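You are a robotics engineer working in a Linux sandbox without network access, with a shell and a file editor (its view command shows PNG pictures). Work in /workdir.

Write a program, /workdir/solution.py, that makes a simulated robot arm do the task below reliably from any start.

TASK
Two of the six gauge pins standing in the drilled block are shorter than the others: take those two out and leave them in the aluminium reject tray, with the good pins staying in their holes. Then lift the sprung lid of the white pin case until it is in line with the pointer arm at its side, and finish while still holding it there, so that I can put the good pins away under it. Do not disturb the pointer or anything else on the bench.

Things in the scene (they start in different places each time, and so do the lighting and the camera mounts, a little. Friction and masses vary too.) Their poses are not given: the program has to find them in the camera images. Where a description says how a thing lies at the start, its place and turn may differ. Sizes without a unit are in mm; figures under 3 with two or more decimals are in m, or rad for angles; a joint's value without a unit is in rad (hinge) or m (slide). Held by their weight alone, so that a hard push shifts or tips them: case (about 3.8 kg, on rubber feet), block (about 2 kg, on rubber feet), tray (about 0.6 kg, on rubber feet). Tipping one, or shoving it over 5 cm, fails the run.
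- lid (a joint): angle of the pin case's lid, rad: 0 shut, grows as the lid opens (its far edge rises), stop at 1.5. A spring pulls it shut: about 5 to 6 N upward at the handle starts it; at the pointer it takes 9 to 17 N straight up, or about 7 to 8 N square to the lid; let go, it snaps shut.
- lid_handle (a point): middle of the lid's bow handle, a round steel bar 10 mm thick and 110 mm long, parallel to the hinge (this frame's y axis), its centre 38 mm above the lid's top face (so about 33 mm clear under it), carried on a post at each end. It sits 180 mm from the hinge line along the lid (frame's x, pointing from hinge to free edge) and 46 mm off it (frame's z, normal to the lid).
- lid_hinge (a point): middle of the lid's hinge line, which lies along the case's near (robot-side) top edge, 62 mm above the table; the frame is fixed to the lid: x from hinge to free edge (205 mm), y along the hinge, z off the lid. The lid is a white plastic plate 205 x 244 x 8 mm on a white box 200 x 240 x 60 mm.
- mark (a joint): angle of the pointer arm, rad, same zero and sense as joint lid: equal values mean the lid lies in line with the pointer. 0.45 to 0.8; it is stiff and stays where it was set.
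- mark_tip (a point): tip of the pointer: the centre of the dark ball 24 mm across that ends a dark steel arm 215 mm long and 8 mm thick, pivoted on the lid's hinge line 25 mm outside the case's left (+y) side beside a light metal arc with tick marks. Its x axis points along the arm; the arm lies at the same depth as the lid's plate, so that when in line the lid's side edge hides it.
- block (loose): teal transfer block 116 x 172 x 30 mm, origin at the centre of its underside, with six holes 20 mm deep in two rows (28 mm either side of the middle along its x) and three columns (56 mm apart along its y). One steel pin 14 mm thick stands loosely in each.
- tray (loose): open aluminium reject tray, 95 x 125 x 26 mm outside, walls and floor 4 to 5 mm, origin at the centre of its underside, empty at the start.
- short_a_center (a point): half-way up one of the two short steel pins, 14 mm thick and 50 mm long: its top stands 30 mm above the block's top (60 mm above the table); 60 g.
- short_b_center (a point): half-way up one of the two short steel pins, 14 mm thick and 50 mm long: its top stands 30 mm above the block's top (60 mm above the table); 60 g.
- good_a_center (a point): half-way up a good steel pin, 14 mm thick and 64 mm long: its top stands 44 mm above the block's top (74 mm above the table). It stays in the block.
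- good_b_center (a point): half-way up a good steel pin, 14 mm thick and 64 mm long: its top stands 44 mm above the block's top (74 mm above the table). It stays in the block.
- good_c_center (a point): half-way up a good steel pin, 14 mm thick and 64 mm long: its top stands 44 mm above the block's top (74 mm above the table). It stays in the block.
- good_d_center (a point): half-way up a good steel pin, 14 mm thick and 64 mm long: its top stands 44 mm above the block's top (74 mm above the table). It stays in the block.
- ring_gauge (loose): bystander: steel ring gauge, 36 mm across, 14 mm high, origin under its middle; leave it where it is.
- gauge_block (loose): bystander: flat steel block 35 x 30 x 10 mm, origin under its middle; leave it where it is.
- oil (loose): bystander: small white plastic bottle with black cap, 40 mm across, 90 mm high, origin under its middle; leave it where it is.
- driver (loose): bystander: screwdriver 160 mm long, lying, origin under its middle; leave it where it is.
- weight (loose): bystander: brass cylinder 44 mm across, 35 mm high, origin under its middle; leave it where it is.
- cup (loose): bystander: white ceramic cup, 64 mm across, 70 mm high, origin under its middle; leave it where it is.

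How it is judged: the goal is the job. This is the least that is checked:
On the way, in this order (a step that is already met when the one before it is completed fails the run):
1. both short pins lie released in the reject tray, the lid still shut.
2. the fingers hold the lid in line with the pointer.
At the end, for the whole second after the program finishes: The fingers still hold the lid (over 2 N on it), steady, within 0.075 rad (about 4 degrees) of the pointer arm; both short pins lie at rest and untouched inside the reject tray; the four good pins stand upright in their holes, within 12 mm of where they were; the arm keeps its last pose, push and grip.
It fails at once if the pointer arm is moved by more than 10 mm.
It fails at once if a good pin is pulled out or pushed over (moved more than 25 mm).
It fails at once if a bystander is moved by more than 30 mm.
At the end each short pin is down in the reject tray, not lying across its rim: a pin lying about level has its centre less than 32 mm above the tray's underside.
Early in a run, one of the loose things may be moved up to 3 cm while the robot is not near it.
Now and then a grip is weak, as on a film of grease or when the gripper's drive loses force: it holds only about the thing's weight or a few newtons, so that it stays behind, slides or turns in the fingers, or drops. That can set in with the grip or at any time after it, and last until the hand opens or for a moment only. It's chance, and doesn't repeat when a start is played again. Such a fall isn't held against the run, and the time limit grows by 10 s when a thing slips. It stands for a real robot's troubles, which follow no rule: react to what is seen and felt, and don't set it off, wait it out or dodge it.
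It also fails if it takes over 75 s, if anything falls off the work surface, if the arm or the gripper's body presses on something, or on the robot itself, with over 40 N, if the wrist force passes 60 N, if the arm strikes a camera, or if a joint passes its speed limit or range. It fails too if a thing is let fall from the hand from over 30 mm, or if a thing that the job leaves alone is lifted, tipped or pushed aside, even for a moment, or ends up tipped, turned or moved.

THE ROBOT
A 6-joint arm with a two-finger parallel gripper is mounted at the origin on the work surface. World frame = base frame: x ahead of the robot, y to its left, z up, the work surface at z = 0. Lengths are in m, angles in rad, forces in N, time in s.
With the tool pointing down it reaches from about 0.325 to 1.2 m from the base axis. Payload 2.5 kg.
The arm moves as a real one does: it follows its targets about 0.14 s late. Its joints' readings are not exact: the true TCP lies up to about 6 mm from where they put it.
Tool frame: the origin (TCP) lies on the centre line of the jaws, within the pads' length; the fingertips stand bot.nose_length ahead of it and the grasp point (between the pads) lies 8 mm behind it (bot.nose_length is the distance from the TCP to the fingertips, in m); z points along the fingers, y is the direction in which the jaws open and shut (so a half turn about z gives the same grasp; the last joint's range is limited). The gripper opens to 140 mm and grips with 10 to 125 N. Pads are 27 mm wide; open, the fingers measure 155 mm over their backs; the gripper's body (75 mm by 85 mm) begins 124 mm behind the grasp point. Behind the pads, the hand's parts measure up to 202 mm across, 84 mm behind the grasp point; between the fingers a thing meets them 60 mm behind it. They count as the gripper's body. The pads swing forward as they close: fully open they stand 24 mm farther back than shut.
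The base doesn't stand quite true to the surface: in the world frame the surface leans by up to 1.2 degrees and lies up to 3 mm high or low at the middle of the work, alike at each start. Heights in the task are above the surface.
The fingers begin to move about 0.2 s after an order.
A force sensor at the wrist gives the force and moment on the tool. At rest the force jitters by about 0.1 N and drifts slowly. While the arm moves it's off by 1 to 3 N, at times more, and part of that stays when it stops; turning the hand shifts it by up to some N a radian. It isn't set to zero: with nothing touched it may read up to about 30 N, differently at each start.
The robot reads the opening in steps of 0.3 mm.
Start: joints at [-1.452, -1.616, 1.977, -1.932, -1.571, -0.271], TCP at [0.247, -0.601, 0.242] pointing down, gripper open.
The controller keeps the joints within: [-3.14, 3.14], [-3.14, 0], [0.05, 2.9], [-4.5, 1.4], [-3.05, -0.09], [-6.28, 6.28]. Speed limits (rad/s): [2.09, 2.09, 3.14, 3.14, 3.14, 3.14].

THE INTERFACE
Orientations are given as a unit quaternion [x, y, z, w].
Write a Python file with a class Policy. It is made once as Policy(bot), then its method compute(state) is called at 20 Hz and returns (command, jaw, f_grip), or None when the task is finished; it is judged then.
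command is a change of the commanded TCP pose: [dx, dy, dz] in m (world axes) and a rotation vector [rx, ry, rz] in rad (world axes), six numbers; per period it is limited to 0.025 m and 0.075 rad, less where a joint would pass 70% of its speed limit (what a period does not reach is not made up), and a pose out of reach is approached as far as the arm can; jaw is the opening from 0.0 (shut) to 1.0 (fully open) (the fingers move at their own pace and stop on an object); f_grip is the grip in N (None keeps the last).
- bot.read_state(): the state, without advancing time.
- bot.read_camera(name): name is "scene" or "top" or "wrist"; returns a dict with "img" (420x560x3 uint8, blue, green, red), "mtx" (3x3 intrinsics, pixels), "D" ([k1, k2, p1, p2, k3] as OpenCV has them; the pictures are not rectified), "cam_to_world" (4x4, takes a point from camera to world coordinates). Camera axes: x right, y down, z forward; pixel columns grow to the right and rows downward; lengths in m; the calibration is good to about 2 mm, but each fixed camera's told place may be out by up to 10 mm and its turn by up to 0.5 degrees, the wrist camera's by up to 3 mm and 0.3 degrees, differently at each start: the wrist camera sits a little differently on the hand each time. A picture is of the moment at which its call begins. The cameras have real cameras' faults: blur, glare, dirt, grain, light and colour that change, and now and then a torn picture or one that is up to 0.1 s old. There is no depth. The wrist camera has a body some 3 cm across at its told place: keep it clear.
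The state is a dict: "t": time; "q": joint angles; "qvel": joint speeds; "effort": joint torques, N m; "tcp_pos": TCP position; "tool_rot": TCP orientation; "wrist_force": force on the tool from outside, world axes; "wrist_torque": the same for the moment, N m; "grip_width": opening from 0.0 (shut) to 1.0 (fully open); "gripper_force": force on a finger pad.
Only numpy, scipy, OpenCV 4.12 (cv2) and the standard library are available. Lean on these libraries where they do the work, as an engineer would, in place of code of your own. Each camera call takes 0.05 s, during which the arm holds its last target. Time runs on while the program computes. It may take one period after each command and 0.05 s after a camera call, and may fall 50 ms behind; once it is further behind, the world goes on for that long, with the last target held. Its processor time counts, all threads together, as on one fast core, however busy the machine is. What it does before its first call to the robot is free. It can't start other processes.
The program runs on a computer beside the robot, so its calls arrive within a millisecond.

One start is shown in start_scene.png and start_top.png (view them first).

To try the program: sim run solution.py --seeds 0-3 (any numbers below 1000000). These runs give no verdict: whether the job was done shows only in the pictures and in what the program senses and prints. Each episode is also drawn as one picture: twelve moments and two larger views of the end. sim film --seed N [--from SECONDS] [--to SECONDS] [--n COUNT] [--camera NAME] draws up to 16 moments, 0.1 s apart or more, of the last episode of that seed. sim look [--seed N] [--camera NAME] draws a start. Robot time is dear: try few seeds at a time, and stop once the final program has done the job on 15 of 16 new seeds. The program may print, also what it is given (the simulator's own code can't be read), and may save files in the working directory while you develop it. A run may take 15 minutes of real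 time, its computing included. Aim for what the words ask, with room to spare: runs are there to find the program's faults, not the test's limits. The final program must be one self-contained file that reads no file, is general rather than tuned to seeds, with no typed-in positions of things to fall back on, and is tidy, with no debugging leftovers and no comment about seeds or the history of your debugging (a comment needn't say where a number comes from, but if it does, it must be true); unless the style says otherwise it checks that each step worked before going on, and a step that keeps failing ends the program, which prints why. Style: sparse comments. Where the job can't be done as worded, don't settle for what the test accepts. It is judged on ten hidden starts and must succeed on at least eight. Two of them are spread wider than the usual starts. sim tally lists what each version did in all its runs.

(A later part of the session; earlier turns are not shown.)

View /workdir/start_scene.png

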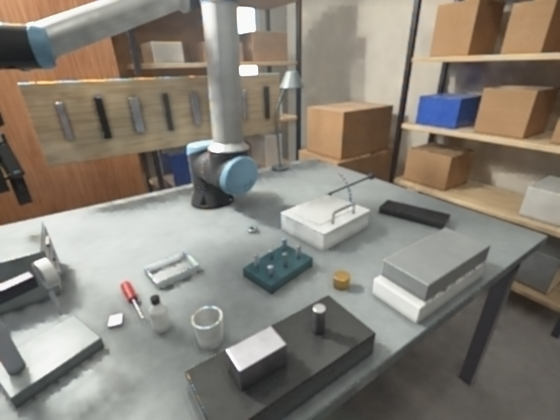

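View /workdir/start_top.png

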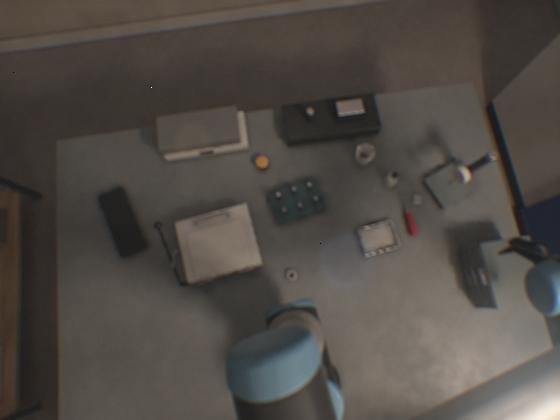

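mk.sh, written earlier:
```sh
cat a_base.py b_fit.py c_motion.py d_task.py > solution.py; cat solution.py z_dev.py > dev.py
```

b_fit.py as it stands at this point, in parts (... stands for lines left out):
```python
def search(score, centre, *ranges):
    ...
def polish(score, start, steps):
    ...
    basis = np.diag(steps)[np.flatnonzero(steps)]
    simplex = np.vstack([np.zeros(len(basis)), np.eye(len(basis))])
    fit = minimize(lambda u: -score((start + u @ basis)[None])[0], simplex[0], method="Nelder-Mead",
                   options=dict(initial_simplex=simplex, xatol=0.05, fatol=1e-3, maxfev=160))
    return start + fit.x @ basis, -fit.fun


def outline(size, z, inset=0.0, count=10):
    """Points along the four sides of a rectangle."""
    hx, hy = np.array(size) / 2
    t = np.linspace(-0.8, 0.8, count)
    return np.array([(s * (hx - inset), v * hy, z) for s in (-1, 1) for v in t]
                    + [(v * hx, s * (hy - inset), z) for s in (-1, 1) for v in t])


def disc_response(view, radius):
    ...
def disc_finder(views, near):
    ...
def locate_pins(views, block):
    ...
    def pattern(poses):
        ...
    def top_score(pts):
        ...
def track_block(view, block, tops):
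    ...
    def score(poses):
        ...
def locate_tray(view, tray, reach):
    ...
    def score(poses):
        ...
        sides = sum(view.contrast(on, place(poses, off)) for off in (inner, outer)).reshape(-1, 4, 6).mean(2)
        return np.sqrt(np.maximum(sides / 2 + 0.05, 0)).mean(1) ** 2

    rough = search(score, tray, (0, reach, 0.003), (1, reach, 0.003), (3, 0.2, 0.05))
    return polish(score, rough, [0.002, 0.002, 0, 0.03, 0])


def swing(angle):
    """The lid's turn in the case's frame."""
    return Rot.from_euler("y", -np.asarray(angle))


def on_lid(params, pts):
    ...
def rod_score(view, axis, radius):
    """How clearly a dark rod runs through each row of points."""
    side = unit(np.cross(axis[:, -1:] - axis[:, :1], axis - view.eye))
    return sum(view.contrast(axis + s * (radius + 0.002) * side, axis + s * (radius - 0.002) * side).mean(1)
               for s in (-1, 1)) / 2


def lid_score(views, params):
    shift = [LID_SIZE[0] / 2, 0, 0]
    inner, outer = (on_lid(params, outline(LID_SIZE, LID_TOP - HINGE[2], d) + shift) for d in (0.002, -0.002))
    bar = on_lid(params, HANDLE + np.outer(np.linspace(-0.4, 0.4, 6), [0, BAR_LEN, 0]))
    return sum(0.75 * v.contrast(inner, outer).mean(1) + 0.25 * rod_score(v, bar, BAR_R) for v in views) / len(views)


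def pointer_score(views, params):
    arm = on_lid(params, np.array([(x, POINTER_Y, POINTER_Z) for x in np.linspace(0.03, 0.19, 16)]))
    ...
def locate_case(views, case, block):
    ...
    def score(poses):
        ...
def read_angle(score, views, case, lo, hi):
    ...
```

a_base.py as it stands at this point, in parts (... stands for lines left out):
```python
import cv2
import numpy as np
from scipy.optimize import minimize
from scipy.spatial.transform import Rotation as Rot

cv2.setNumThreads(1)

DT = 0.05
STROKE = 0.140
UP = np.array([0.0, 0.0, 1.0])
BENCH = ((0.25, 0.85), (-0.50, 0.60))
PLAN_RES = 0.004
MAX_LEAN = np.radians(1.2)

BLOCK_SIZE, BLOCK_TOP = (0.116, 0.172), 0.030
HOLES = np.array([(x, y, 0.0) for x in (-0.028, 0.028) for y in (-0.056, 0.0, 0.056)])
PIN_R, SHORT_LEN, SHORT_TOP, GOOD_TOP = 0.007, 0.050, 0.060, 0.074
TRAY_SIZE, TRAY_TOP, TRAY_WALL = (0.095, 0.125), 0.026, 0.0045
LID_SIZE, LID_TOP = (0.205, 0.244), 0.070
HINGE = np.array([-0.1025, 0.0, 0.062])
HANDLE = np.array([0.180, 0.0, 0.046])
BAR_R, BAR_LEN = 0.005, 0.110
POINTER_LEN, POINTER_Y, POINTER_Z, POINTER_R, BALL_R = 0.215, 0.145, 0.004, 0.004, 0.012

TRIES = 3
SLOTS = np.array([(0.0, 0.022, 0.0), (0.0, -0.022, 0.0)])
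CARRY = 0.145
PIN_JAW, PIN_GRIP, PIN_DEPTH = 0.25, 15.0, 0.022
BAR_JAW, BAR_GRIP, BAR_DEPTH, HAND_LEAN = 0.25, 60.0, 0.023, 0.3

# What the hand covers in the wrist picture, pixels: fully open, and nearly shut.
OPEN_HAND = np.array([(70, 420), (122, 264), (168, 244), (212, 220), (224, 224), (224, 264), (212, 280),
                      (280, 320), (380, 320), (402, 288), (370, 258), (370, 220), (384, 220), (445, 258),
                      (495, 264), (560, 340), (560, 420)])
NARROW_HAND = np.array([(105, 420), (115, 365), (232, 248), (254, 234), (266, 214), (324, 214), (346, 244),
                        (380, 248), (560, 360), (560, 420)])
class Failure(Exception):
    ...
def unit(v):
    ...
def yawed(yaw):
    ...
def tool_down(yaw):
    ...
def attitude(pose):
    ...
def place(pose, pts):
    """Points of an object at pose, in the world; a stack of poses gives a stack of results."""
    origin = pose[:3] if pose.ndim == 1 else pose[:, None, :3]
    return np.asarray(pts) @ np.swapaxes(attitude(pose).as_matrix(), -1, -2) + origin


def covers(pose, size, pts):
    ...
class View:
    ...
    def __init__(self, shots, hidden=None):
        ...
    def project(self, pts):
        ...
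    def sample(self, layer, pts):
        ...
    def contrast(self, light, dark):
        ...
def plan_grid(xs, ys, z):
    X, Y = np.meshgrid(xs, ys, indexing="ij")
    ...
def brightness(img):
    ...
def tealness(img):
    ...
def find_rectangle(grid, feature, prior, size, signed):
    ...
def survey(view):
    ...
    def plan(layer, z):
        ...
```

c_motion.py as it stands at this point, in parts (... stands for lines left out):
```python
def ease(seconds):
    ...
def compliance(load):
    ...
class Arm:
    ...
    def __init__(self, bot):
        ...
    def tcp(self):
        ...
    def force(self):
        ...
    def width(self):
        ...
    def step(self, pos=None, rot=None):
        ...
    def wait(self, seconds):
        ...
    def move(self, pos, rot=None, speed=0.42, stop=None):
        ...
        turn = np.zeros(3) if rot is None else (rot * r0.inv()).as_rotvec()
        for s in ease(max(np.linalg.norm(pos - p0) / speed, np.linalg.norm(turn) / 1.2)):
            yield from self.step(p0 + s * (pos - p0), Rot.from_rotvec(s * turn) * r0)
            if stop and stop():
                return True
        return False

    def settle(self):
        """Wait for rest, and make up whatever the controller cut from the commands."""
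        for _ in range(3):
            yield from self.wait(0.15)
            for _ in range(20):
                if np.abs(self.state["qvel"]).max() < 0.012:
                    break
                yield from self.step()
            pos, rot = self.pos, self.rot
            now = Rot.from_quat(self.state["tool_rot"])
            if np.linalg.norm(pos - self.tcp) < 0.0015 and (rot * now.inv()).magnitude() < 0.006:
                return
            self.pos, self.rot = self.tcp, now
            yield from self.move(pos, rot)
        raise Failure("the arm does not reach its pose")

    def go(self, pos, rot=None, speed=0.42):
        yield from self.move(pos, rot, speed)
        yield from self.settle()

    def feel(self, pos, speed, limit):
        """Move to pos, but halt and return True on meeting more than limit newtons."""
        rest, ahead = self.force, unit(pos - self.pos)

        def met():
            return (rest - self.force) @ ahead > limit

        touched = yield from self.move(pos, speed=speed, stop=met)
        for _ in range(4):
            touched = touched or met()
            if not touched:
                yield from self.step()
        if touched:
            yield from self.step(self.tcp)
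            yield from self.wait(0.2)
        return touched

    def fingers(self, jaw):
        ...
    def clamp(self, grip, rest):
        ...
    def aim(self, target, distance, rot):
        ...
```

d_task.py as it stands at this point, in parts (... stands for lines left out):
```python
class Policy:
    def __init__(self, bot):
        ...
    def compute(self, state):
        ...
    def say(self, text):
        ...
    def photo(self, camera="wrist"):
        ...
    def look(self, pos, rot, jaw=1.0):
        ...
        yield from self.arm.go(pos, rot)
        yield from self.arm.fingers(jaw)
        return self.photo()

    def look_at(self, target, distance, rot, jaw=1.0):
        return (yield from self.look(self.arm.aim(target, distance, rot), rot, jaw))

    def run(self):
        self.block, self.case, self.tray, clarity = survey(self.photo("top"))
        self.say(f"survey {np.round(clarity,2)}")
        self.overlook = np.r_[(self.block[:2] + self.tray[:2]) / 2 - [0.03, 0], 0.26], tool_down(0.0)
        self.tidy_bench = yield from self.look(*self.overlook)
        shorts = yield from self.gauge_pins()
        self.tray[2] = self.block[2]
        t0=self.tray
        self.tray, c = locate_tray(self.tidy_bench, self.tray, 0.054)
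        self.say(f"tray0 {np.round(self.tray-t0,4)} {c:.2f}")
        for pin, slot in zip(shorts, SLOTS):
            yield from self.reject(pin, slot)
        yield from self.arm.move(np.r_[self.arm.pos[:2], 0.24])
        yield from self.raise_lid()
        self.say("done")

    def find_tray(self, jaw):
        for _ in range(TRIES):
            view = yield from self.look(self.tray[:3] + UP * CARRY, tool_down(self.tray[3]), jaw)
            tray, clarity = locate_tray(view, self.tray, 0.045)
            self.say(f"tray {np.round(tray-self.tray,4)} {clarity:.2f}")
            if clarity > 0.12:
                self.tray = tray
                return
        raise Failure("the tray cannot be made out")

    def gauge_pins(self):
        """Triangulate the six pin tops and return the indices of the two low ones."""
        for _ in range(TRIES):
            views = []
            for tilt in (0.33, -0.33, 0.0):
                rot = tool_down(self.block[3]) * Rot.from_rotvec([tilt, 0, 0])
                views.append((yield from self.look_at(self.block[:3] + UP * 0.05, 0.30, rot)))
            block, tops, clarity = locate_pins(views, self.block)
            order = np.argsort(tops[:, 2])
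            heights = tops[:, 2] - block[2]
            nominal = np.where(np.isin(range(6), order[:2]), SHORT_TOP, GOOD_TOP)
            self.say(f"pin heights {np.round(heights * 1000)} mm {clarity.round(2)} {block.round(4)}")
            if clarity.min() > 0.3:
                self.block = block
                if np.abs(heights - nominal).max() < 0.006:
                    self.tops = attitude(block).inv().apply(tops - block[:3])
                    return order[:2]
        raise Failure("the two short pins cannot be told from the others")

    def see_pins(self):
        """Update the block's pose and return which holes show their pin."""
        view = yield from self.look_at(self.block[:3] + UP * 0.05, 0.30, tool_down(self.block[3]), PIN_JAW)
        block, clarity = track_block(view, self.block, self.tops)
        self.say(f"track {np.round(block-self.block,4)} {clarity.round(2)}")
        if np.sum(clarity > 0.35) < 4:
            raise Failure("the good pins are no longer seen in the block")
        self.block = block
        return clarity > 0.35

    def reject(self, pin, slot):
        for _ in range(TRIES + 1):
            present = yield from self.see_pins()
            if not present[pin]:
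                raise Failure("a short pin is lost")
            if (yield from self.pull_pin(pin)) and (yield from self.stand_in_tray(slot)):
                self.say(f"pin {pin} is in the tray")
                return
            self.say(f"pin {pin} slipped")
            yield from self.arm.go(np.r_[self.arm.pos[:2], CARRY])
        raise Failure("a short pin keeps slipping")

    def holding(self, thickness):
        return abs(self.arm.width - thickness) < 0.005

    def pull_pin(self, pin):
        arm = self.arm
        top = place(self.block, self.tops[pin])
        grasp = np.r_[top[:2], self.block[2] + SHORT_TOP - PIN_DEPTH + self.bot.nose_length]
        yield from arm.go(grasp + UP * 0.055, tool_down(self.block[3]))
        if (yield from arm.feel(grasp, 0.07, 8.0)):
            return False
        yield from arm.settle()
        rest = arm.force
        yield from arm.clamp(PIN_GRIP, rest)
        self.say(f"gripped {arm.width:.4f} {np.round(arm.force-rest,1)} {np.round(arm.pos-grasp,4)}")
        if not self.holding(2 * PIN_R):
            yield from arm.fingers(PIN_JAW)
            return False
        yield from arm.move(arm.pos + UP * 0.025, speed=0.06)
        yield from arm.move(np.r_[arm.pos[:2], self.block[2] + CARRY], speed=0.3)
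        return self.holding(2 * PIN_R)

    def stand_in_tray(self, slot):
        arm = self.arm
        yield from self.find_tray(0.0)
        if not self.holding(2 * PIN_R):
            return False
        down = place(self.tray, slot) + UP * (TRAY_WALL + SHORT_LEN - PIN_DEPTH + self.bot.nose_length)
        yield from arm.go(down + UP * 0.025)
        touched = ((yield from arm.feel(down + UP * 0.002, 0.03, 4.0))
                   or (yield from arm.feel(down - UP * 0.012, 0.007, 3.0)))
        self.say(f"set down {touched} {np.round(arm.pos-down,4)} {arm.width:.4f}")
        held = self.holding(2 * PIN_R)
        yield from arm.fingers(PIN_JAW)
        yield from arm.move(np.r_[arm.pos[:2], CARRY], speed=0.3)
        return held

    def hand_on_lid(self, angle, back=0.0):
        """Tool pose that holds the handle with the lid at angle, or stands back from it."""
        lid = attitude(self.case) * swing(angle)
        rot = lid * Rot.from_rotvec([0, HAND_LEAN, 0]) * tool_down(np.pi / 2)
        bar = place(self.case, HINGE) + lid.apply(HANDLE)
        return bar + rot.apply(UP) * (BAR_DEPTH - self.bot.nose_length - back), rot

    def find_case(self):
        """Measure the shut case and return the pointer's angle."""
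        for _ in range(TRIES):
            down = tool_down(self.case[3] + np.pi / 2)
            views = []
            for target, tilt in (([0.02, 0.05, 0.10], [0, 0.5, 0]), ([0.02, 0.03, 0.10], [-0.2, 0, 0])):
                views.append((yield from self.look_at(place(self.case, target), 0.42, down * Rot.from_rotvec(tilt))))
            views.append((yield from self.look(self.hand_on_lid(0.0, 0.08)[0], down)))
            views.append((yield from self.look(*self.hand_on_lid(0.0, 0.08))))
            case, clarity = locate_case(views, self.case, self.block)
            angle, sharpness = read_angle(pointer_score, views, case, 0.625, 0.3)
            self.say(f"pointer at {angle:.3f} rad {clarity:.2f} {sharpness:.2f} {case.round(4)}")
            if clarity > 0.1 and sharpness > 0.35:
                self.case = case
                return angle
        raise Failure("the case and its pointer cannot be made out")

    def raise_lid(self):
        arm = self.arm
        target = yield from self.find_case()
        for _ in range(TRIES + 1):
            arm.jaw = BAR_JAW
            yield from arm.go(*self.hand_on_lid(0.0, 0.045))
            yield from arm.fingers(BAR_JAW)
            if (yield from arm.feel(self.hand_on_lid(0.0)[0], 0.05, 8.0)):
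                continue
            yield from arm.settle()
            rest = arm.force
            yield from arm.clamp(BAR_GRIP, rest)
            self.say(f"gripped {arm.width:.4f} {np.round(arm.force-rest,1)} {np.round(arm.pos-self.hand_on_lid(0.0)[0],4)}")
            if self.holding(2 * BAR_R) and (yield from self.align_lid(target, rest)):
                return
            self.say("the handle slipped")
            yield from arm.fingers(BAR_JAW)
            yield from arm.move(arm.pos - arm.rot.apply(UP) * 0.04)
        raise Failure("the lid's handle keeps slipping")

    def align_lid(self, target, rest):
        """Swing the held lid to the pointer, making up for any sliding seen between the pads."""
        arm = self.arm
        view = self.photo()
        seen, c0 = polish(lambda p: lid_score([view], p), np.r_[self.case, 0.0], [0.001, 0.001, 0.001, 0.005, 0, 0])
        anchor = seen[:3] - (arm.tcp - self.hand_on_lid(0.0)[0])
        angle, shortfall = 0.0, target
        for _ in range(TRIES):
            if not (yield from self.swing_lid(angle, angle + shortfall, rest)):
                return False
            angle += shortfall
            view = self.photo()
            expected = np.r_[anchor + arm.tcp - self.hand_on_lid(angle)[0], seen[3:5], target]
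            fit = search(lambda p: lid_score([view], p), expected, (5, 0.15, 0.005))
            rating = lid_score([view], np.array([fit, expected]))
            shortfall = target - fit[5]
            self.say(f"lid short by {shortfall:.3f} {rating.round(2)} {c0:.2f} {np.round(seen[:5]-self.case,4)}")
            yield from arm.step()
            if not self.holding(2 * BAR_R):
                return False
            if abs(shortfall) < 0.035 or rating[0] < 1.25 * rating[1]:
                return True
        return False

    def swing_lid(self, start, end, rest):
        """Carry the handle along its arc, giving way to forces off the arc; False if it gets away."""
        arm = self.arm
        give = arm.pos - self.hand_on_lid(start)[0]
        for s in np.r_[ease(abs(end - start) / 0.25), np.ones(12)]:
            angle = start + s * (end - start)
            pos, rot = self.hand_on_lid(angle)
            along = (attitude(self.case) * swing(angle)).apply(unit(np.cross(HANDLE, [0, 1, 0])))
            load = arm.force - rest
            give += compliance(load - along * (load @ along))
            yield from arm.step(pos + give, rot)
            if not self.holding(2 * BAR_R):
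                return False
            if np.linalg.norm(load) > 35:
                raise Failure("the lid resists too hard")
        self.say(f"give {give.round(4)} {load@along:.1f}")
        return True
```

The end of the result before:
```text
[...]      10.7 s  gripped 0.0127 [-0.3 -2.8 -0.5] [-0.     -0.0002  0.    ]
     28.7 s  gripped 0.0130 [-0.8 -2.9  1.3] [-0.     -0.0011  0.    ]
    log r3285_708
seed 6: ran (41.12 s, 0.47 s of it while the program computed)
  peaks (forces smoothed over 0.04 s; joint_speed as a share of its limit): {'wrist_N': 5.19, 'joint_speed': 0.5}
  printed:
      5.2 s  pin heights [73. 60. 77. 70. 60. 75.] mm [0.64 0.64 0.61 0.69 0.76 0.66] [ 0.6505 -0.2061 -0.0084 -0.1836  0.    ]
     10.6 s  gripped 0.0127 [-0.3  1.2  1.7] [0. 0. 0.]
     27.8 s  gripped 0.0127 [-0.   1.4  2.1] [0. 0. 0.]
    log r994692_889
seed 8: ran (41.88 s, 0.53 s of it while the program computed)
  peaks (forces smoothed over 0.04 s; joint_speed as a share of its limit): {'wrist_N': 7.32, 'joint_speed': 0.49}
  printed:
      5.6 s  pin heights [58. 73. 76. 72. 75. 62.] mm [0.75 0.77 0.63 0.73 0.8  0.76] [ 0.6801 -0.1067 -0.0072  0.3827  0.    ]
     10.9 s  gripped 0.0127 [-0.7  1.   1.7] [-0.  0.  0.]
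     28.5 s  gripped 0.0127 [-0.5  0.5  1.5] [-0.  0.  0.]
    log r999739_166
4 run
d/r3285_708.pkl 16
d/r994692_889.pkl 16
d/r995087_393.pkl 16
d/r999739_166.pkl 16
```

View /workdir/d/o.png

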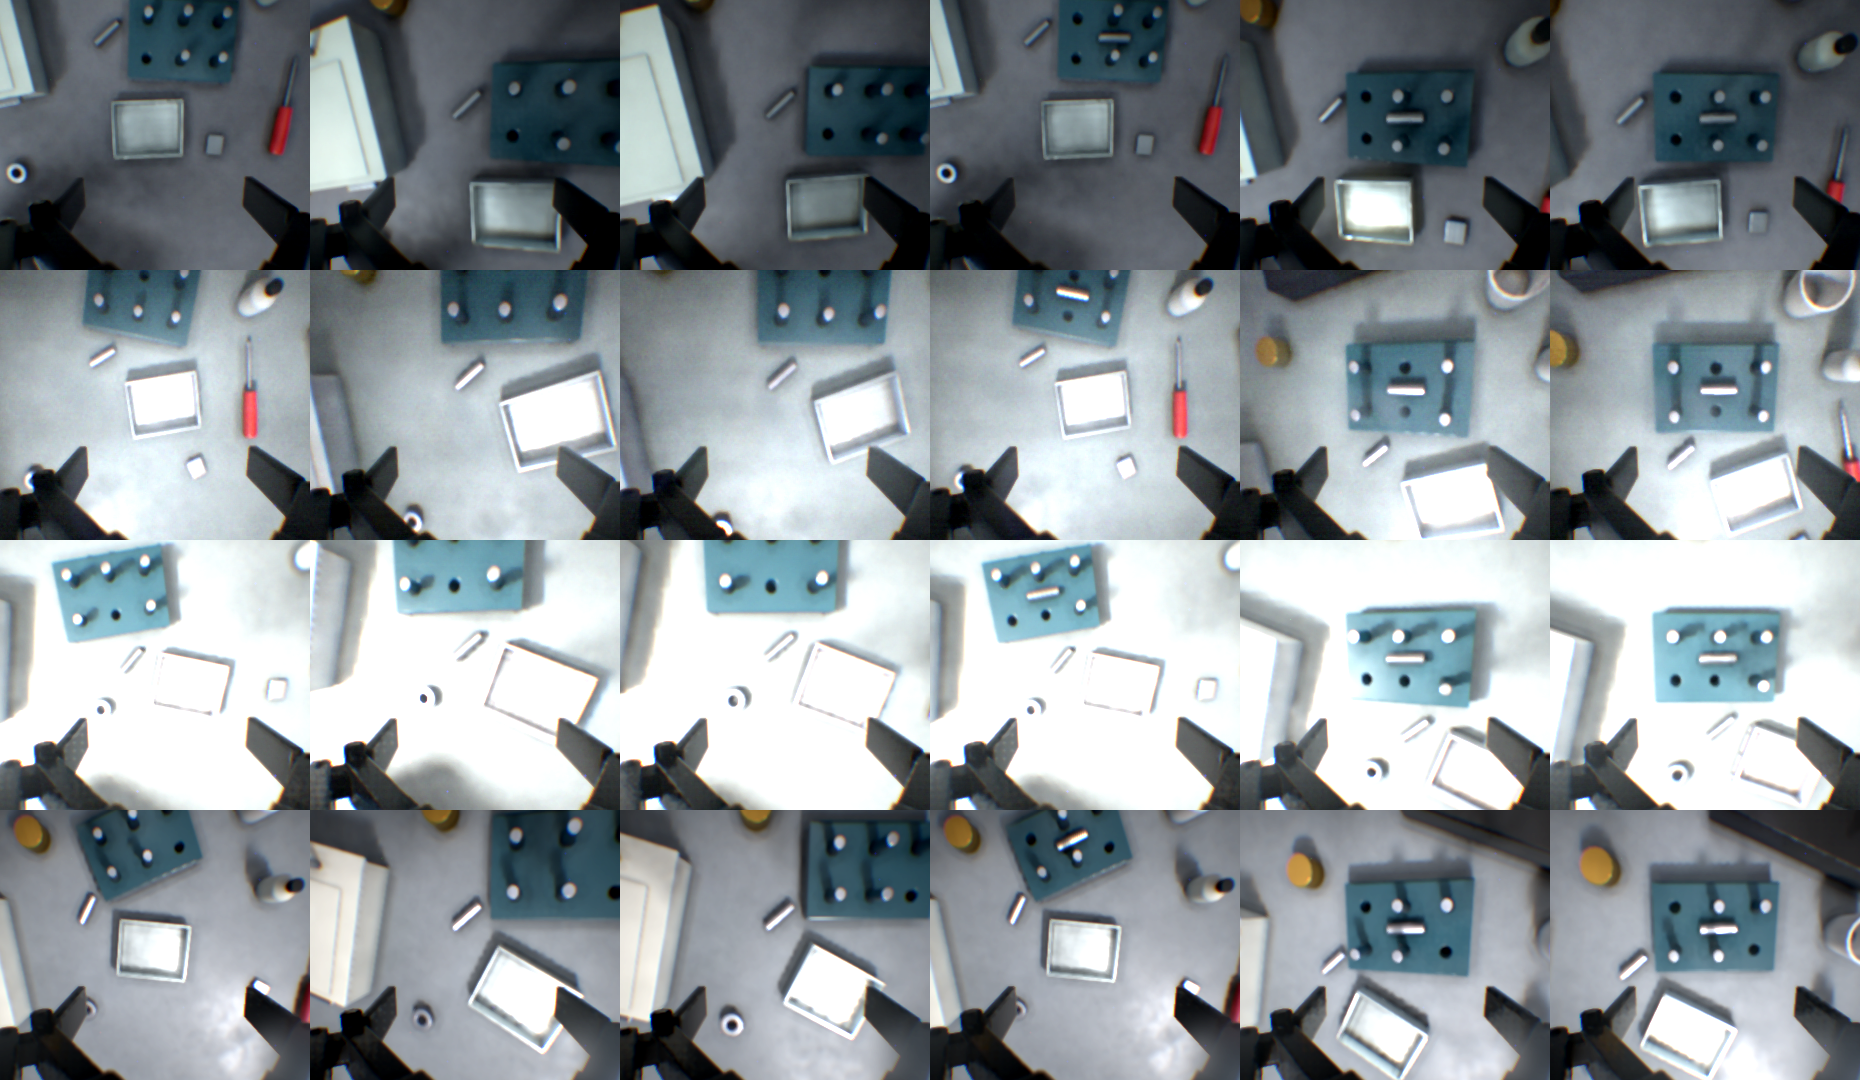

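```bash
cd /workdir; python3 - <<'E'
s=open('b_fit.py').read()
s=s.replace('''def swing(angle):''','''def heading(yaw):
    return np.stack([np.cos(yaw), np.sin(yaw), np.zeros_like(yaw)], -1)


def lying_score(view, pins):
    """A fallen pin (x, y, z, yaw) shows as a light stripe with dark flanks that stops at its ends."""
    centre, axis = pins[:, None, :3], heading(pins[:, None, 3])
    line = centre + axis * np.linspace(-0.02, 0.02, 5)[:, None]
    side = unit(np.cross(axis, centre - view.eye)) * PIN_R
    flanks = np.array([view.contrast(line, line + s * side).mean(1) for s in (-1, 1)])
    ends = axis * [[-1], [1]]
    stops = view.contrast(centre + 0.021 * ends, centre + 0.028 * ends).mean(1)
    return 0.4 * flanks.min(0) + 0.35 * flanks.mean(0) + 0.25 * stops


def change(before, after):
    """Fine-scale difference between two pictures from one pose."""
    d = after.grey - before.grey
    return cv2.GaussianBlur(np.abs(d - cv2.GaussianBlur(d, (0, 0), 12)), (0, 0), 1.5) * after.clear


def find_fallen(before, after, block, tray):
    """The likeliest pin lying where none lay before, and its rating."""
    middle = (block + tray) / 2
    grid = plan_grid(*(middle[k] + np.arange(-0.33, 0.33, 0.003) for k in (0, 1)), block[2] + PIN_R)
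    grid[..., 2] += BLOCK_TOP * covers(block, BLOCK_SIZE, grid) + TRAY_WALL * covers(tray, TRAY_SIZE, grid)
    spots = grid.reshape(-1, 3)[np.argsort(after.sample(change(before, after), grid), axis=None)[-1500:]]
    pins = np.vstack([np.c_[spots, np.full(len(spots), yaw)] for yaw in np.arange(-8, 8) * np.pi / 16])
    novelty = lying_score(after, pins) - np.maximum(lying_score(before, pins), 0)
    return pins[novelty.argmax()], novelty.max()


def locate_fallen(views, pin):
    def score(pins):
        return sum(lying_score(v, pins) for v in views) / len(views)

    rough = search(score, pin, (0, 0.014, 0.002), (1, 0.014, 0.002), (2, 0.024, 0.006), (3, 0.2, 0.1))
    return polish(score, rough, [0.001, 0.001, 0.003, 0.05])


def swing(angle):''')
s=s.replace('''def lid_score(views, params):
    shift = [LID_SIZE[0] / 2, 0, 0]
    inner, outer = (on_lid(params, outline(LID_SIZE, LID_TOP - HINGE[2], d) + shift) for d in (0.002, -0.002))
''','''def lid_edges(params):
    """Points just inside and just outside the lid's outline."""
    shift = [LID_SIZE[0] / 2, 0, 0]
    return [on_lid(params, outline(LID_SIZE, LID_TOP - HINGE[2], d, 16) + shift) for d in (0.002, -0.002)]


def lid_score(views, params):
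    inner, outer = lid_edges(params)
''')
open('b_fit.py','w').write(s)
E
python3 - <<'E'
exec(open('t3.py').read())
import time
ims=[]
for f in sorted(glob.glob('d/r*.pkl')):
    r=pickle.load(open(f,'rb')); S=[W(s) for s in r['shots']]
    for a,b in((4,6),(10,12)):
        t=time.time();p,sc=find_fallen(S[a],S[b],r['block'],r['tray'])
        p2,s2=locate_fallen(S[b+1:b+3],p)
        print(f,p,round(sc,2),p2-p,round(s2,2),'null',round(find_fallen(S[b],S[a],r['block'],r['tray'])[1],2),round(find_fallen(S[6],S[10],r['block'],r['tray'])[1],2),round(locate_fallen(S[b+1:b+3],p+[.05,0,0,0])[1],2),round(time.time()-t,2))
        v=S[b+3];u=v.project(p[:3]).astype(int)
        ims.append(cv2.resize(draw(v,p2[:3]+np.outer([-.025,0,.025],heading(p2[3])))[u[1]-40:u[1]+40,u[0]-40:u[0]+40],None,fx=3,fy=3))
        ims.append(cv2.resize(cv2.cvtColor(np.clip(change(S[a],S[b])*600,0,255).astype('uint8'),8),(240,240)))
sheet(ims,8)
for f in sorted(glob.glob('d/r1/r*.pkl')):
    r=pickle.load(open(f,'rb')); a=float([m for t,m in r['msgs'] if 'pointer' in m][0].split()[2])
    sh=[s for s in r['shots'] if s[3]<.009]; v=W(sh[1]); v0=W(sh[0])
    def sc(v): return lambda p: np.abs(v.contrast(*lid_edges(p))).mean(1)
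    def prof(v,a):
        out=[]
        for d in np.arange(-.06,.13,.03):
            out.append(sc(v)(search(sc(v),np.r_[r['case'],a-d],(0,.002,.0005),(1,.002,.0005))[None])[0])
        return np.round(out,2)
    print(f,prof(v0,0),prof(v,a),np.round(np.array(read_angle(pointer_score,[v],r['case'],a,.2))-[a,0],3))
E
```

View /workdir/d/o.png

```text
d/r3285_708.pkl [ 0.5708 -0.0981 -0.0029 -0.9817] 0.69 [-0.0009 -0.0029  0.0081  0.0685] 0.78 null 0.46 0.1 0.08 0.59
d/r3285_708.pkl [ 0.5558 -0.2271  0.0271 -1.5708] 0.86 [ 0.0001 -0.0001  0.0072  0.003 ] 0.88 null 0.37 0.1 0.32 0.55
d/r994692_889.pkl [ 0.5622 -0.1342 -0.0014 -0.9817] 0.72 [ 0.0009 -0.0018  0.0051 -0.0863] 0.68 null 0.34 0.16 0.2 0.55
d/r994692_889.pkl [ 0.6492 -0.2062  0.0286  1.3744] 0.87 [ 0.0005 -0.0026  0.0073  0.0113] 0.84 null 0.39 0.16 0.37 0.53
d/r995087_393.pkl [ 0.4493 -0.0263  0.0041 -0.7854] 0.5 [ 0.0005 -0.0001  0.0025  0.037 ] 0.54 null 0.4 0.06 0.2 0.53
d/r995087_393.pkl [ 0.5483  0.0007  0.0341 -1.3744] 0.79 [ 0.0019 -0.0022  0.0055 -0.0171] 0.81 null 0.35 0.06 0.37 0.52
d/r999739_166.pkl [ 0.58   -0.0091 -0.0002 -0.589 ] 0.77 [ 0.0037 -0.0034  0.008   0.0705] 0.81 null 0.47 0.06 0.16 0.53
d/r999739_166.pkl [ 0.682  -0.1081  0.0298 -1.1781] 0.9 [-0.0005 -0.0012  0.0083  0.0032] 0.88 null 0.46 0.06 0.35 0.52
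d/r1/r2923_637.pkl [0.4  0.4  0.4  0.4  0.41 0.41 0.41] [0.46 0.46 0.45 0.45 0.45 0.45 0.45] [-0.022  0.901]
d/r1/r3285_88.pkl [0.41 0.42 0.43 0.44 0.44 0.45 0.44] [0.48 0.48 0.48 0.48 0.48 0.49 0.49] [-0.022  0.752]
d/r1/r4888_24.pkl [0.45 0.46 0.46 0.46 0.48 0.47 0.47] [0.33 0.32 0.31 0.31 0.31 0.31 0.3 ] [-0.038  0.867]
d/r1/r6746_413.pkl [0.46 0.47 0.47 0.48 0.49 0.48 0.48] [0.47 0.47 0.47 0.48 0.49 0.49 0.49] [-0.03   0.914]
d/r1/r811_209.pkl [0.43 0.43 0.44 0.44 0.45 0.45 0.44] [0.36 0.37 0.37 0.38 0.39 0.39 0.39] [0.017 0.877]
d/r1/r994692_403.pkl [0.34 0.36 0.36 0.37 0.38 0.38 0.37] [0.45 0.45 0.45 0.46 0.46 0.46 0.44] [-0.001  0.797]
d/r1/r994852_235.pkl [0.37 0.38 0.39 0.39 0.39 0.39 0.39] [0.46 0.46 0.46 0.45 0.45 0.46 0.45] [-0.057  0.654]
d/r1/r995087_569.pkl [0.14 0.15 0.15 0.16 0.16 0.16 0.16] [0.19 0.2  0.21 0.2  0.19 0.17 0.16] [0.009 0.683]
d/r1/r995125_99.pkl [0.45 0.45 0.45 0.45 0.47 0.46 0.46] [0.41 0.42 0.43 0.44 0.44 0.43 0.43] [-0.039  0.861]
d/r1/r999225_441.pkl [0.42 0.43 0.43 0.44 0.44 0.44 0.44] [0.41 0.41 0.42 0.43 0.43 0.43 0.43] [-0.032  0.876]
d/r1/r999739_556.pkl [0.42 0.43 0.43 0.43 0.44 0.45 0.45] [0.43 0.43 0.43 0.43 0.44 0.44 0.44] [-0.057  0.825]
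```

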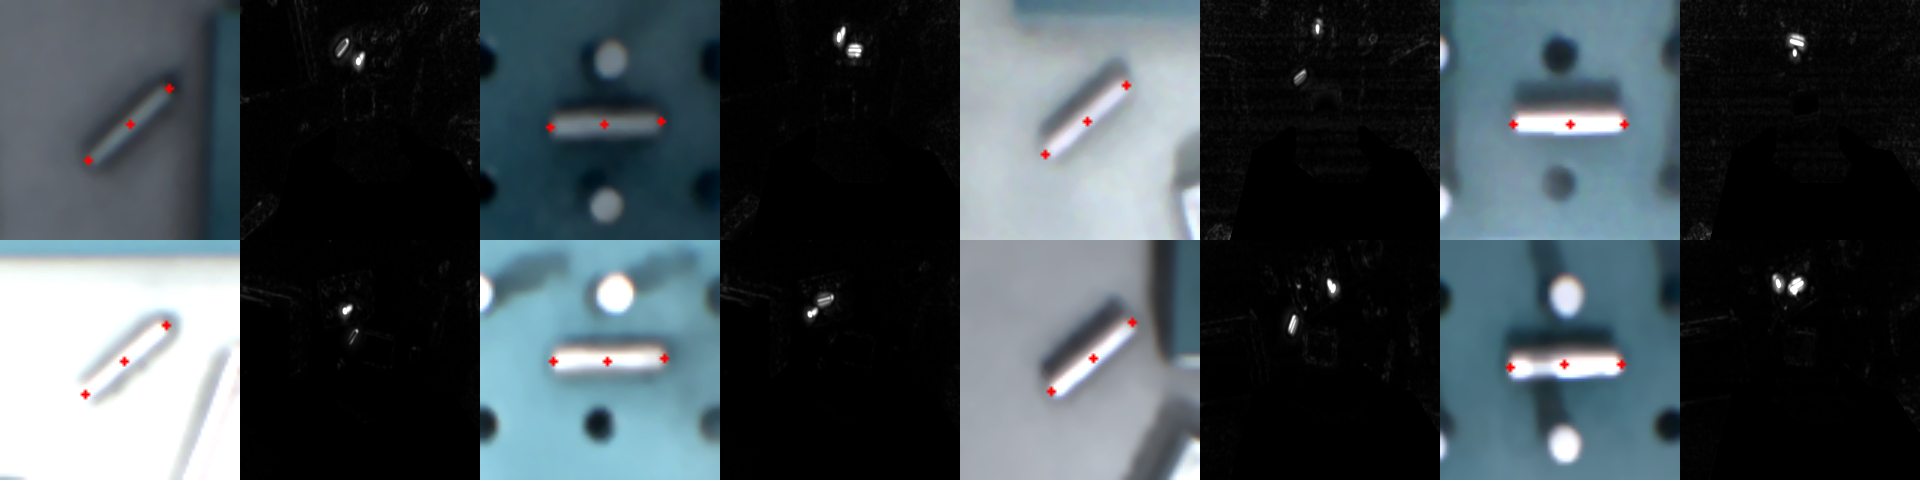

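```bash
cd /workdir; python3 - <<'E'
s=open('b_fit.py').read()
s=s.replace("block[2] + PIN_R)\n","block[2] + 2 * PIN_R)\n").replace("A fallen pin (x, y, z, yaw) shows as a light stripe with dark flanks that stops at its ends.","The ridge (x, y, z, yaw) of a fallen pin shows as a light stripe with dark flanks that stops at its ends.")
s=s.replace('''def swing(angle):''','''def plan_grasp(pin, obstacles):
    """Roomiest hold on a fallen pin, across it or by its ends: hand position, yaw, span gripped, clearance."""
    options = []
    for turn, span, reach, penalty in ((0.0, 2 * PIN_R, 0.020, 0.0), (np.pi / 2, SHORT_LEN, 0.010, 0.003)):
        yaw = upright(pin[3] + turn)
        for shift in np.linspace(-reach, reach, 21):
            at = pin[:3] + shift * heading(yaw)
            local = np.abs(yawed(-yaw).apply(obstacles - at)[:, :2])
            room = (local - [PAD_WIDTH / 2, (span + SLACK) / 2 + FINGER]).max(1).min()
            options.append((min(room, 0.006) - 0.1 * abs(shift) - penalty, at, yaw, span, room))
    return max(options, key=lambda o: o[0])[1:]


def swing(angle):''')
s=s.replace('''def lying_score''','''def upright(yaw):
    """The equivalent yaw, by half turns, that is nearest to straight ahead."""
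    return (yaw + np.pi / 2) % np.pi - np.pi / 2


def lying_score''')
s=s.replace("def outline(size, z, inset=0.0, count=10):","def outline(size, z, inset=0.0, count=10, extent=0.8):").replace("np.linspace(-0.8, 0.8, count)","np.linspace(-extent, extent, count)")
open('b_fit.py','w').write(s)
s=open('a_base.py').read()
s=s.replace("STROKE = 0.140\n","STROKE, PAD_WIDTH, FINGER = 0.140, 0.027, 0.0075\n").replace("CARRY = 0.145\n","CARRY, SLACK = 0.145, 0.012\n")
open('a_base.py','w').write(s)

s=open('c_motion.py').read()
s=s.replace('''        yield from self.move(pos, rot, speed)
        yield from self.settle()
''','''        rest = self.force
        if (yield from self.move(pos, rot, speed, stop=lambda: np.linalg.norm(self.force - rest) > 20)):
            yield from self.halt()
            raise Failure("the hand ran into something")
        yield from self.settle()
''').replace('''            yield from self.step(self.tcp)
            yield from self.wait(0.2)
        return touched
''','''            yield from self.halt()
        return touched
''').replace('''    def settle(self):''','''    def halt(self):
        """Take the target back to where the lagging arm is now."""
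        pos, rot = self.tcp, Rot.from_quat(self.state["tool_rot"])
        for _ in range(4):
            gap = pos - self.pos
            yield from self.step(self.pos + gap * min(1.0, 0.024 / (np.linalg.norm(gap) + 1e-9)), rot)

    def settle(self):''').replace("(np.linalg.norm(gap) + 1e-9)), rot)","(np.linalg.norm(gap) + 1e-9)))").replace('''        pos, rot = self.tcp, Rot.from_quat(self.state["tool_rot"])
        for _ in range(4):''','''        pos = self.tcp
        for _ in range(4):''')
open('c_motion.py','w').write(s)

s=open('d_task.py').read()
a=s.index("    def run(self)"); b=s.index("    def gauge_pins")
s=s[:a]+'''    def run(self):
        self.find_things()
        yield from self.arm.move(self.overlook_point(), tool_down(0.0))
        shorts = yield from self.gauge_pins()
        self.overlook = self.overlook_point(), tool_down(0.0)
        bench = yield from self.look(*self.overlook)
        self.find_tray(bench, 0.06)
        for pin, slot in zip(shorts, SLOTS):
            bench = yield from self.reject(pin, slot, bench)
        yield from self.raise_lid()
        self.say("done")

    def find_things(self):
        for _ in range(TRIES):
            self.block, self.case, self.tray, clarity = survey(self.photo("top"))
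            self.say(f"survey {np.round(clarity,2)}")
            if min(clarity) > 0.2:
                return
        raise Failure("block, case and tray cannot all be found from above")

    def overlook_point(self):
        """From here the wrist camera sees block, tray and the bench around them."""
        return np.array([min(self.block[0], self.tray[0]) + 0.02, (self.block[1] + self.tray[1]) / 2, 0.24])

    def find_tray(self, view, reach):
        self.tray[2] = self.block[2]
        for _ in range(TRIES):
            tray, clarity = locate_tray(view, self.tray, reach)
            self.say(f"tray {np.round(tray-self.tray,4)} {clarity:.2f}")
            if clarity > 0.12:
                self.tray = tray
                return
            view = self.photo()
        raise Failure("the tray cannot be made out")

'''+s[b:]
a=s.index("    def see_pins"); b=s.index("    def hand_on_lid")
s=s[:a]+'''    def see_pins(self):
        """Update the block's pose and which of its holes show a pin."""
        for _ in range(TRIES):
            view = yield from self.look_at(self.block[:3] + UP * 0.05, 0.30, tool_down(self.block[3]), PIN_JAW)
            block, clarity = track_block(view, self.block, self.tops)
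            self.say(f"track {np.round(block-self.block,4)} {clarity.round(2)}")
            self.present = clarity > 0.35
            if self.present[self.tops[:, 2] > (SHORT_TOP + GOOD_TOP) / 2].all():
                self.block = block
                return
        raise Failure("the good pins are not all seen in the block")

    def reject(self, pin, slot, before):
        """Get one short pin into the tray, from its hole or from wherever it falls; returns a new bench picture."""
        fallen = None
        for _ in range(TRIES + 1):
            if fallen is None:
                yield from self.see_pins()
                if self.present[pin]:
                    hold = yield from self.pull_pin(pin)
                    if hold is None:
                        self.say("the pin stayed behind or dropped")
                        continue
                else:
                    hold = None
            else:
                hold = yield from self.pick_up(fallen)
            placed = hold is not None and (yield from self.set_down(slot, *hold))
            self.present[pin] = False
            after = yield from self.look(*self.overlook)
            fallen = yield from self.see_fallen(before, after)
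            if fallen is None:
                if not placed and not self.tray_changed(before, after):
                    raise Failure("a short pin was dropped and cannot be found")
            elif not self.in_tray(fallen):
                self.say("a short pin lies outside the tray")
                continue
            self.say("a short pin is in the tray")
            return after
        raise Failure("a short pin keeps slipping")

    def holding(self, span):
        return abs(self.arm.width - span) < 0.005

    def take(self, span):
        """Grip and lift to carrying height; False if the hand comes up empty."""
        arm = self.arm
        yield from arm.settle()
        yield from arm.clamp(PIN_GRIP, arm.force)
        self.say(f"gripped {arm.width:.4f}")
        if not self.holding(span):
            yield from arm.fingers((span + SLACK) / STROKE)
        yield from arm.move(arm.pos + UP * 0.025, speed=0.06)
        yield from arm.move(np.r_[arm.pos[:2], self.block[2] + CARRY], speed=0.3)
        return arm.jaw == 0 and self.holding(span)

    def pull_pin(self, pin):
        """Draw a pin from its hole. Returns the hold: span gripped and the pin's lowest middle in the tool frame."""
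        arm = self.arm
        top = place(self.block, self.tops[pin])
        grasp = np.r_[top[:2], self.block[2] + SHORT_TOP - PIN_DEPTH + self.bot.nose_length]
        yield from arm.go(grasp + UP * 0.055, tool_down(self.block[3]))
        if (yield from arm.feel(grasp, 0.06, 6.0)):
            yield from arm.move(np.r_[arm.pos[:2], CARRY], speed=0.3)
        elif (yield from self.take(2 * PIN_R)):
            return 2 * PIN_R, UP * (SHORT_LEN - PIN_DEPTH + self.bot.nose_length)
        return None

    def set_down(self, slot, span, foot):
        """Lower the held pin until it meets the tray's floor, and let go; False if it was lost before that."""
        arm = self.arm
        self.find_tray((yield from self.look(self.tray[:3] + UP * CARRY, tool_down(self.tray[3]), 0.0)), 0.045)
        if not self.holding(span):
            return False
        rot = tool_down(self.tray[3] + (np.pi / 2 if span == SHORT_LEN else 0.0))
        down = place(self.tray, slot) + UP * TRAY_WALL - rot.apply(foot)
        yield from arm.go(np.r_[down[:2], self.tray[2] + 0.08], rot)
        if not (yield from arm.feel(down + UP * 0.002, 0.03, 4.0)):
            yield from arm.feel(down - UP * 0.010, 0.007, 3.0)
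        self.say(f"set down {np.round(arm.pos-down,4)} {arm.width:.4f}")
        held = self.holding(span)
        yield from arm.fingers((span + SLACK) / STROKE)
        yield from arm.move(np.r_[arm.pos[:2], CARRY], speed=0.3)
        return held

    def tray_changed(self, before, after):
        floor = place(self.tray, plan_grid(np.linspace(-0.035, 0.035, 15), np.linspace(-0.05, 0.05, 21), 0.015))
        self.say(f"change {np.percentile(after.sample(change(before, after), floor), 97):.3f}")
        return np.percentile(after.sample(change(before, after), floor), 97) > 0.03

    def in_tray(self, fallen):
        inside = covers(self.tray, np.subtract(TRAY_SIZE, 2 * TRAY_WALL + PIN_R), fallen[:3])
        return inside and fallen[2] - self.tray[2] < TRAY_TOP + PIN_R

    def see_fallen(self, before, after):
        """The ridge of a newly fallen pin, confirmed from close by, or None."""
        pin, novelty = find_fallen(before, after, self.block, self.tray)
        self.say(f"fallen? {pin.round(3)} {novelty:.2f}"); self.tray_changed(before, after)
        if novelty < 0.35:
            return None
        views = []
        for tilt in (0.25, -0.25):
            rot = tool_down(upright(pin[3])) * Rot.from_rotvec([tilt, 0, 0])
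            views.append((yield from self.look(np.r_[pin[:2], 0.0] - 0.17 * rot.apply(UP), rot)))
        pin, clarity = locate_fallen(views, pin)
        self.say(f"fallen {pin.round(3)} {clarity:.2f}")
        return pin if clarity > 0.42 else None

    def pick_up(self, fallen):
        """Take a fallen pin, with the fingertips just clear of what it lies on. Returns the hold as pull_pin does."""
        arm = self.arm
        ring = PIN_R * heading(np.linspace(0, 2 * np.pi, 12))
        obstacles = [top + ring for top in place(self.block, self.tops[self.present])]
        obstacles += [place(self.tray, outline(TRAY_SIZE, 0, 0, 25, 1)), place(self.case, outline(LID_SIZE, 0, 0, 40, 1))]
        if not covers(self.block, BLOCK_SIZE, fallen[:3]):
            obstacles.append(place(self.block, outline(BLOCK_SIZE, 0, 0, 35, 1)))
        at, yaw, span, room = plan_grasp(fallen, np.vstack(obstacles))
        self.say(f"grasp {(at-fallen[:3]).round(3)} {yaw:.2f} {span} {room:.4f}")
        if room < -0.002:
            raise Failure("there is no room for the fingers around the fallen pin")
        level = at + UP * (self.bot.nose_length - 2 * PIN_R)
        yield from self.look(np.r_[at[:2], 0.11], tool_down(yaw), (span + SLACK) / STROKE)
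        if not (yield from arm.feel(level + UP * 0.008, 0.06, 5.0)):
            yield from arm.feel(level - UP * 0.008, 0.009, 3.0)
        yield from arm.move(arm.pos + UP * 0.0015)
        self.say(f"level {(arm.pos-level).round(4)}")
        offset = arm.rot.inv().apply(fallen[:3] - at)
        if arm.pos[2] - level[2] > 2 * PIN_R:
            yield from arm.move(np.r_[arm.pos[:2], CARRY], speed=0.3)
        elif (yield from self.take(span)):
            return span, offset + UP * (self.bot.nose_length + 0.002)
        return None

'''+s[b:]
a=s.index("    def align_lid"); b=s.index("    def swing_lid")
s=s[:a]+'''    def align_lid(self, target, rest):
        self.photo("scene")
        ok = yield from self.swing_lid(0.0, target, rest)
        self.photo("scene"); self.photo()
        return ok

'''+s[b:]
s=s.replace('''        target = yield from self.find_case()
''','''        self.photo("scene")
        target = yield from self.find_case()
''')
open('d_task.py','w').write(s)
s=open('a_base.py').read()
s=s.replace('''    """Points of an object at pose, in the world; a stack''','''    """Points of an object at pose, in the world; a stack''')
open('a_base.py','w').write(s)
E
cat > y_inj.py <<'E'

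_Q=Policy
class Policy(_Q):
    n=0
    def pull_pin(s,pin):
        h=yield from super().pull_pin(pin)
        if h is not None and s.n==0:
            s.n=1
            mode=int(abs(s.block[0])*1e4)%3; s.say('INJECT %d'%mode)
            spot=[free_spot(s),place(s.block,[0,.028,.03]),place(s.block,[.0,.086+.02,0])][mode]
            yield from topple(s,spot,s.block[3]+[.6,0,1.5][mode],.42)
            return None
        return h
E
sh mk.sh; cat dev.py y_topple.py y_inj.py > inj.py; mkdir d/r2; mv d/r*.pkl d/r2; sim run inj.py --seeds 7,11,12,17 | grep -v 'track\|survey'
```

```text
seed 7: ran (67.37 s, 1.27 s of it while the program computed)
  peaks (forces smoothed over 0.04 s; joint_speed as a share of its limit): {'wrist_N': 31.81, 'joint_speed': 0.58}
  printed:
      5.4 s  pin heights [71. 75. 62. 72. 60. 75.] mm [0.7  0.79 0.73 0.72 0.79 0.73] [ 0.5453 -0.1323 -0.0074 -0.2547  0.    ]
      6.7 s  tray [ 0.0083  0.0036  0.     -0.0263  0.    ] 0.60
     11.2 s  gripped 0.0127
     12.5 s  INJECT 2
     19.1 s  the pin stayed behind or dropped
     22.2 s  fallen? [ 0.598 -0.029  0.007 -0.196] 0.60
     22.2 s  change 0.012
     24.9 s  fallen [ 0.6   -0.033  0.006 -0.169] 0.62
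     24.9 s  a short pin lies outside the tray
     24.9 s  grasp [ 0.004 -0.001  0.   ] -0.17 0.014 0.0036
     29.7 s  level [ 0.0001 -0.      0.0042]
     30.4 s  gripped 0.0127
     33.2 s  tray [-0.0002 -0.0007  0.      0.0163  0.    ] 0.42
     38.0 s  set down [ 0.     -0.     -0.0033] 0.0127
     40.0 s  fallen? [ 0.379 -0.191  0.011 -0.196] 0.35
     40.0 s  change 0.269
     40.0 s  a short pin is in the tray
     44.4 s  gripped 0.0127
     46.9 s  tray [-0.0005  0.0001  0.     -0.0127  0.    ] 0.40
     51.0 s  set down [ 0.    -0.    -0.005] 0.0127
     52.9 s  fallen? [ 0.37  -0.269  0.011  0.196] 0.32
     52.9 s  change 0.211
     52.9 s  a short pin is in the tray
     58.7 s  pointer at 0.705 rad 0.60 0.78 [ 0.4675  0.2062 -0.0018 -0.0831  0.0162]
     61.9 s  gripped 0.0069 [-1.5  0.1  2.9] [-0.0001  0.      0.    ]
     65.8 s  give [-0.0004  0.0004 -0.0004] -8.2
     65.8 s  done
    log r4888_139
seed 11: ran (59.07 s, 1.07 s of it while the program computed)
  peaks (forces smoothed over 0.04 s; joint_speed as a share of its limit): {'wrist_N': 26.8, 'joint_speed': 0.44}
  printed:
      5.4 s  pin heights [59. 75. 62. 73. 74. 72.] mm [0.7  0.75 0.74 0.67 0.79 0.67] [ 0.5272 -0.2103 -0.0097 -0.2516  0.    ]
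      6.6 s  tray [-0.0573  0.0582  0.     -0.0147  0.    ] 0.20
     10.9 s  gripped 0.0130
     12.2 s  INJECT 1
     17.4 s  the pin stayed behind or dropped
     19.2 s  fallen? [ 0.526 -0.215  0.034  1.374] 0.86
     19.2 s  change 0.022
     22.4 s  fallen [ 0.529 -0.215  0.034  1.299] 0.87
     22.4 s  a short pin lies outside the tray
     22.4 s  grasp [-0.003  0.001  0.   ] -0.27 0.05 0.0067
     28.4 s  level [ 0.0001 -0.      0.0001]
     29.3 s  gripped 0.0500
     31.5 s  fallen? [ 0.52  -0.233  0.034  1.178] 0.81
     31.5 s  change 0.039
     34.6 s  fallen [ 0.524 -0.23   0.033  1.273] 0.86
     34.6 s  a short pin lies outside the tray
     34.6 s  grasp [-0.002 -0.006  0.   ] 1.27 0.014 0.0063
     39.1 s  level [ 0.     -0.      0.0032]
     39.8 s  gripped 0.0127
     42.9 s  tray [0.0312 0.0148 0.     0.0473 0.    ] 0.14
     44.5 s  set down [-0.     0.     0.056] 0.0127
     46.6 s  fallen? [ 0.829 -0.241  0.009  0.   ] 0.62
     46.6 s  change 0.805
     49.5 s  fallen [ 0.818 -0.238  0.027 -0.212] 0.20
     49.5 s  a short pin is in the tray
     54.2 s  gripped 0.0130
     56.9 s  tray [-0.0101 -0.039   0.     -0.0267  0.    ] 0.15
    Stopped at 57.8 s: the hand ran into something.
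    log r980854_609
seed 12: ran (69.67 s, 1.47 s of it while the program computed)
  peaks (forces smoothed over 0.04 s; joint_speed as a share of its limit): {'wrist_N': 21.47, 'joint_speed': 0.63}
  printed:
      5.8 s  pin heights [71. 61. 76. 72. 75. 62.] mm [0.79 0.83 0.82 0.79 0.83 0.84] [ 0.6382 -0.1961 -0.0074 -0.3068  0.    ]
      7.1 s  tray [-0.0162  0.0022  0.      0.0423  0.    ] 0.49
     11.5 s  gripped 0.0127
     12.8 s  INJECT 0
     18.8 s  the pin stayed behind or dropped
     21.2 s  fallen? [ 0.541 -0.096  0.007 -1.178] 0.66
     21.2 s  change 0.087
     24.3 s  fallen [ 0.541 -0.097  0.004 -1.205] 0.72
     24.3 s  a short pin lies outside the tray
     24.3 s  grasp [0. 0. 0.] -1.21 0.014 0.0302
     29.2 s  level [ 0.0001 -0.      0.0045]
     29.9 s  gripped 0.0127
     33.0 s  tray [ 0.0004 -0.0002  0.     -0.0032  0.    ] 0.40
     36.5 s  set down [ 0.0001 -0.0001  0.0039] 0.0121
     38.5 s  fallen? [ 0.415 -0.012  0.011  0.   ] 0.65
     38.5 s  change 0.396
     40.8 s  fallen [ 0.413 -0.012  0.01   0.016] 0.41
     40.8 s  a short pin is in the tray
     45.4 s  gripped 0.0127
     48.0 s  tray [-0.0002  0.0002  0.     -0.0121  0.    ] 0.40
     51.4 s  set down [-0.      0.     -0.0002] 0.0127
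     53.3 s  fallen? [ 0.667 -0.138  0.037  0.982] 0.39
     53.3 s  change 0.250
     56.2 s  fallen [ 0.674 -0.14   0.013  0.759] 0.31
     56.2 s  a short pin is in the tray
     61.5 s  pointer at 0.510 rad 0.63 0.63 [ 0.4789  0.2942  0.0012 -0.1055  0.0179]
     65.0 s  gripped 0.0069 [ 2.7 -0.9 -0.7] [ 0.0004 -0.     -0.0001]
     68.1 s  give [ 0.0005 -0.     -0.0002] -7.1
     68.1 s  done
    log r9065_520
seed 17: ran (69.17 s, 1.17 s of it while the program computed)
  peaks (forces smoothed over 0.04 s; joint_speed as a share of its limit): {'wrist_N': 17.44, 'joint_speed': 0.53}
  printed:
      5.4 s  pin heights [73. 74. 75. 57. 61. 77.] mm [0.71 0.78 0.74 0.76 0.79 0.65] [ 0.6114 -0.2283 -0.0083 -0.2852  0.    ]
      6.8 s  tray [ 0.011  -0.0239  0.      0.0003  0.    ] 0.57
     11.3 s  gripped 0.0127
     12.7 s  INJECT 0
     18.9 s  the pin stayed behind or dropped
     21.5 s  fallen? [ 0.481 -0.236  0.006 -1.178] 0.71
     21.5 s  change 0.014
     24.7 s  fallen [ 4.790e-01 -2.360e-01  1.000e-03 -1.191e+00] 0.52
     24.7 s  a short pin lies outside the tray
     24.7 s  grasp [0. 0. 0.] -1.19 0.014 0.0311
     29.5 s  level [ 0.     -0.      0.0045]
     30.2 s  gripped 0.0127
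     33.3 s  tray [ 0.     -0.0007  0.      0.007   0.    ] 0.40
     38.0 s  set down [ 0.     -0.0001 -0.0029] 0.0127
     40.0 s  fallen? [ 0.334 -0.252  0.01   0.   ] 0.67
     40.0 s  change 0.388
     42.3 s  fallen [ 0.333 -0.251  0.003  0.009] 0.60
     42.3 s  a short pin is in the tray
     46.7 s  gripped 0.0127
     49.4 s  tray [-0.0002  0.0002  0.     -0.0139  0.    ] 0.39
     53.3 s  set down [ 0.     -0.0002 -0.0035] 0.0127
     55.2 s  fallen? [ 0.355 -0.318  0.01   1.178] 0.28
     55.2 s  change 0.323
     55.2 s  a short pin is in the tray
     61.1 s  pointer at 0.530 rad 0.57 0.90 [ 0.4951  0.1812 -0.     -0.0339  0.0203]
     64.4 s  gripped 0.0066 [-1.1 -0.1  3.1] [-0.  0.  0.]
     67.6 s  give [-0.0004  0.0004 -0.0003] -7.6
     67.6 s  done
    log r983793_505
seed 7 drawn, picture: /workdir/pics/film_75_7.png
seed 11 drawn, picture: /workdir/pics/film_75_11.png
seed 12 drawn, picture: /workdir/pics/film_75_12.png
seed 17 drawn, picture: /workdir/pics/film_75_17.png
4 run
```

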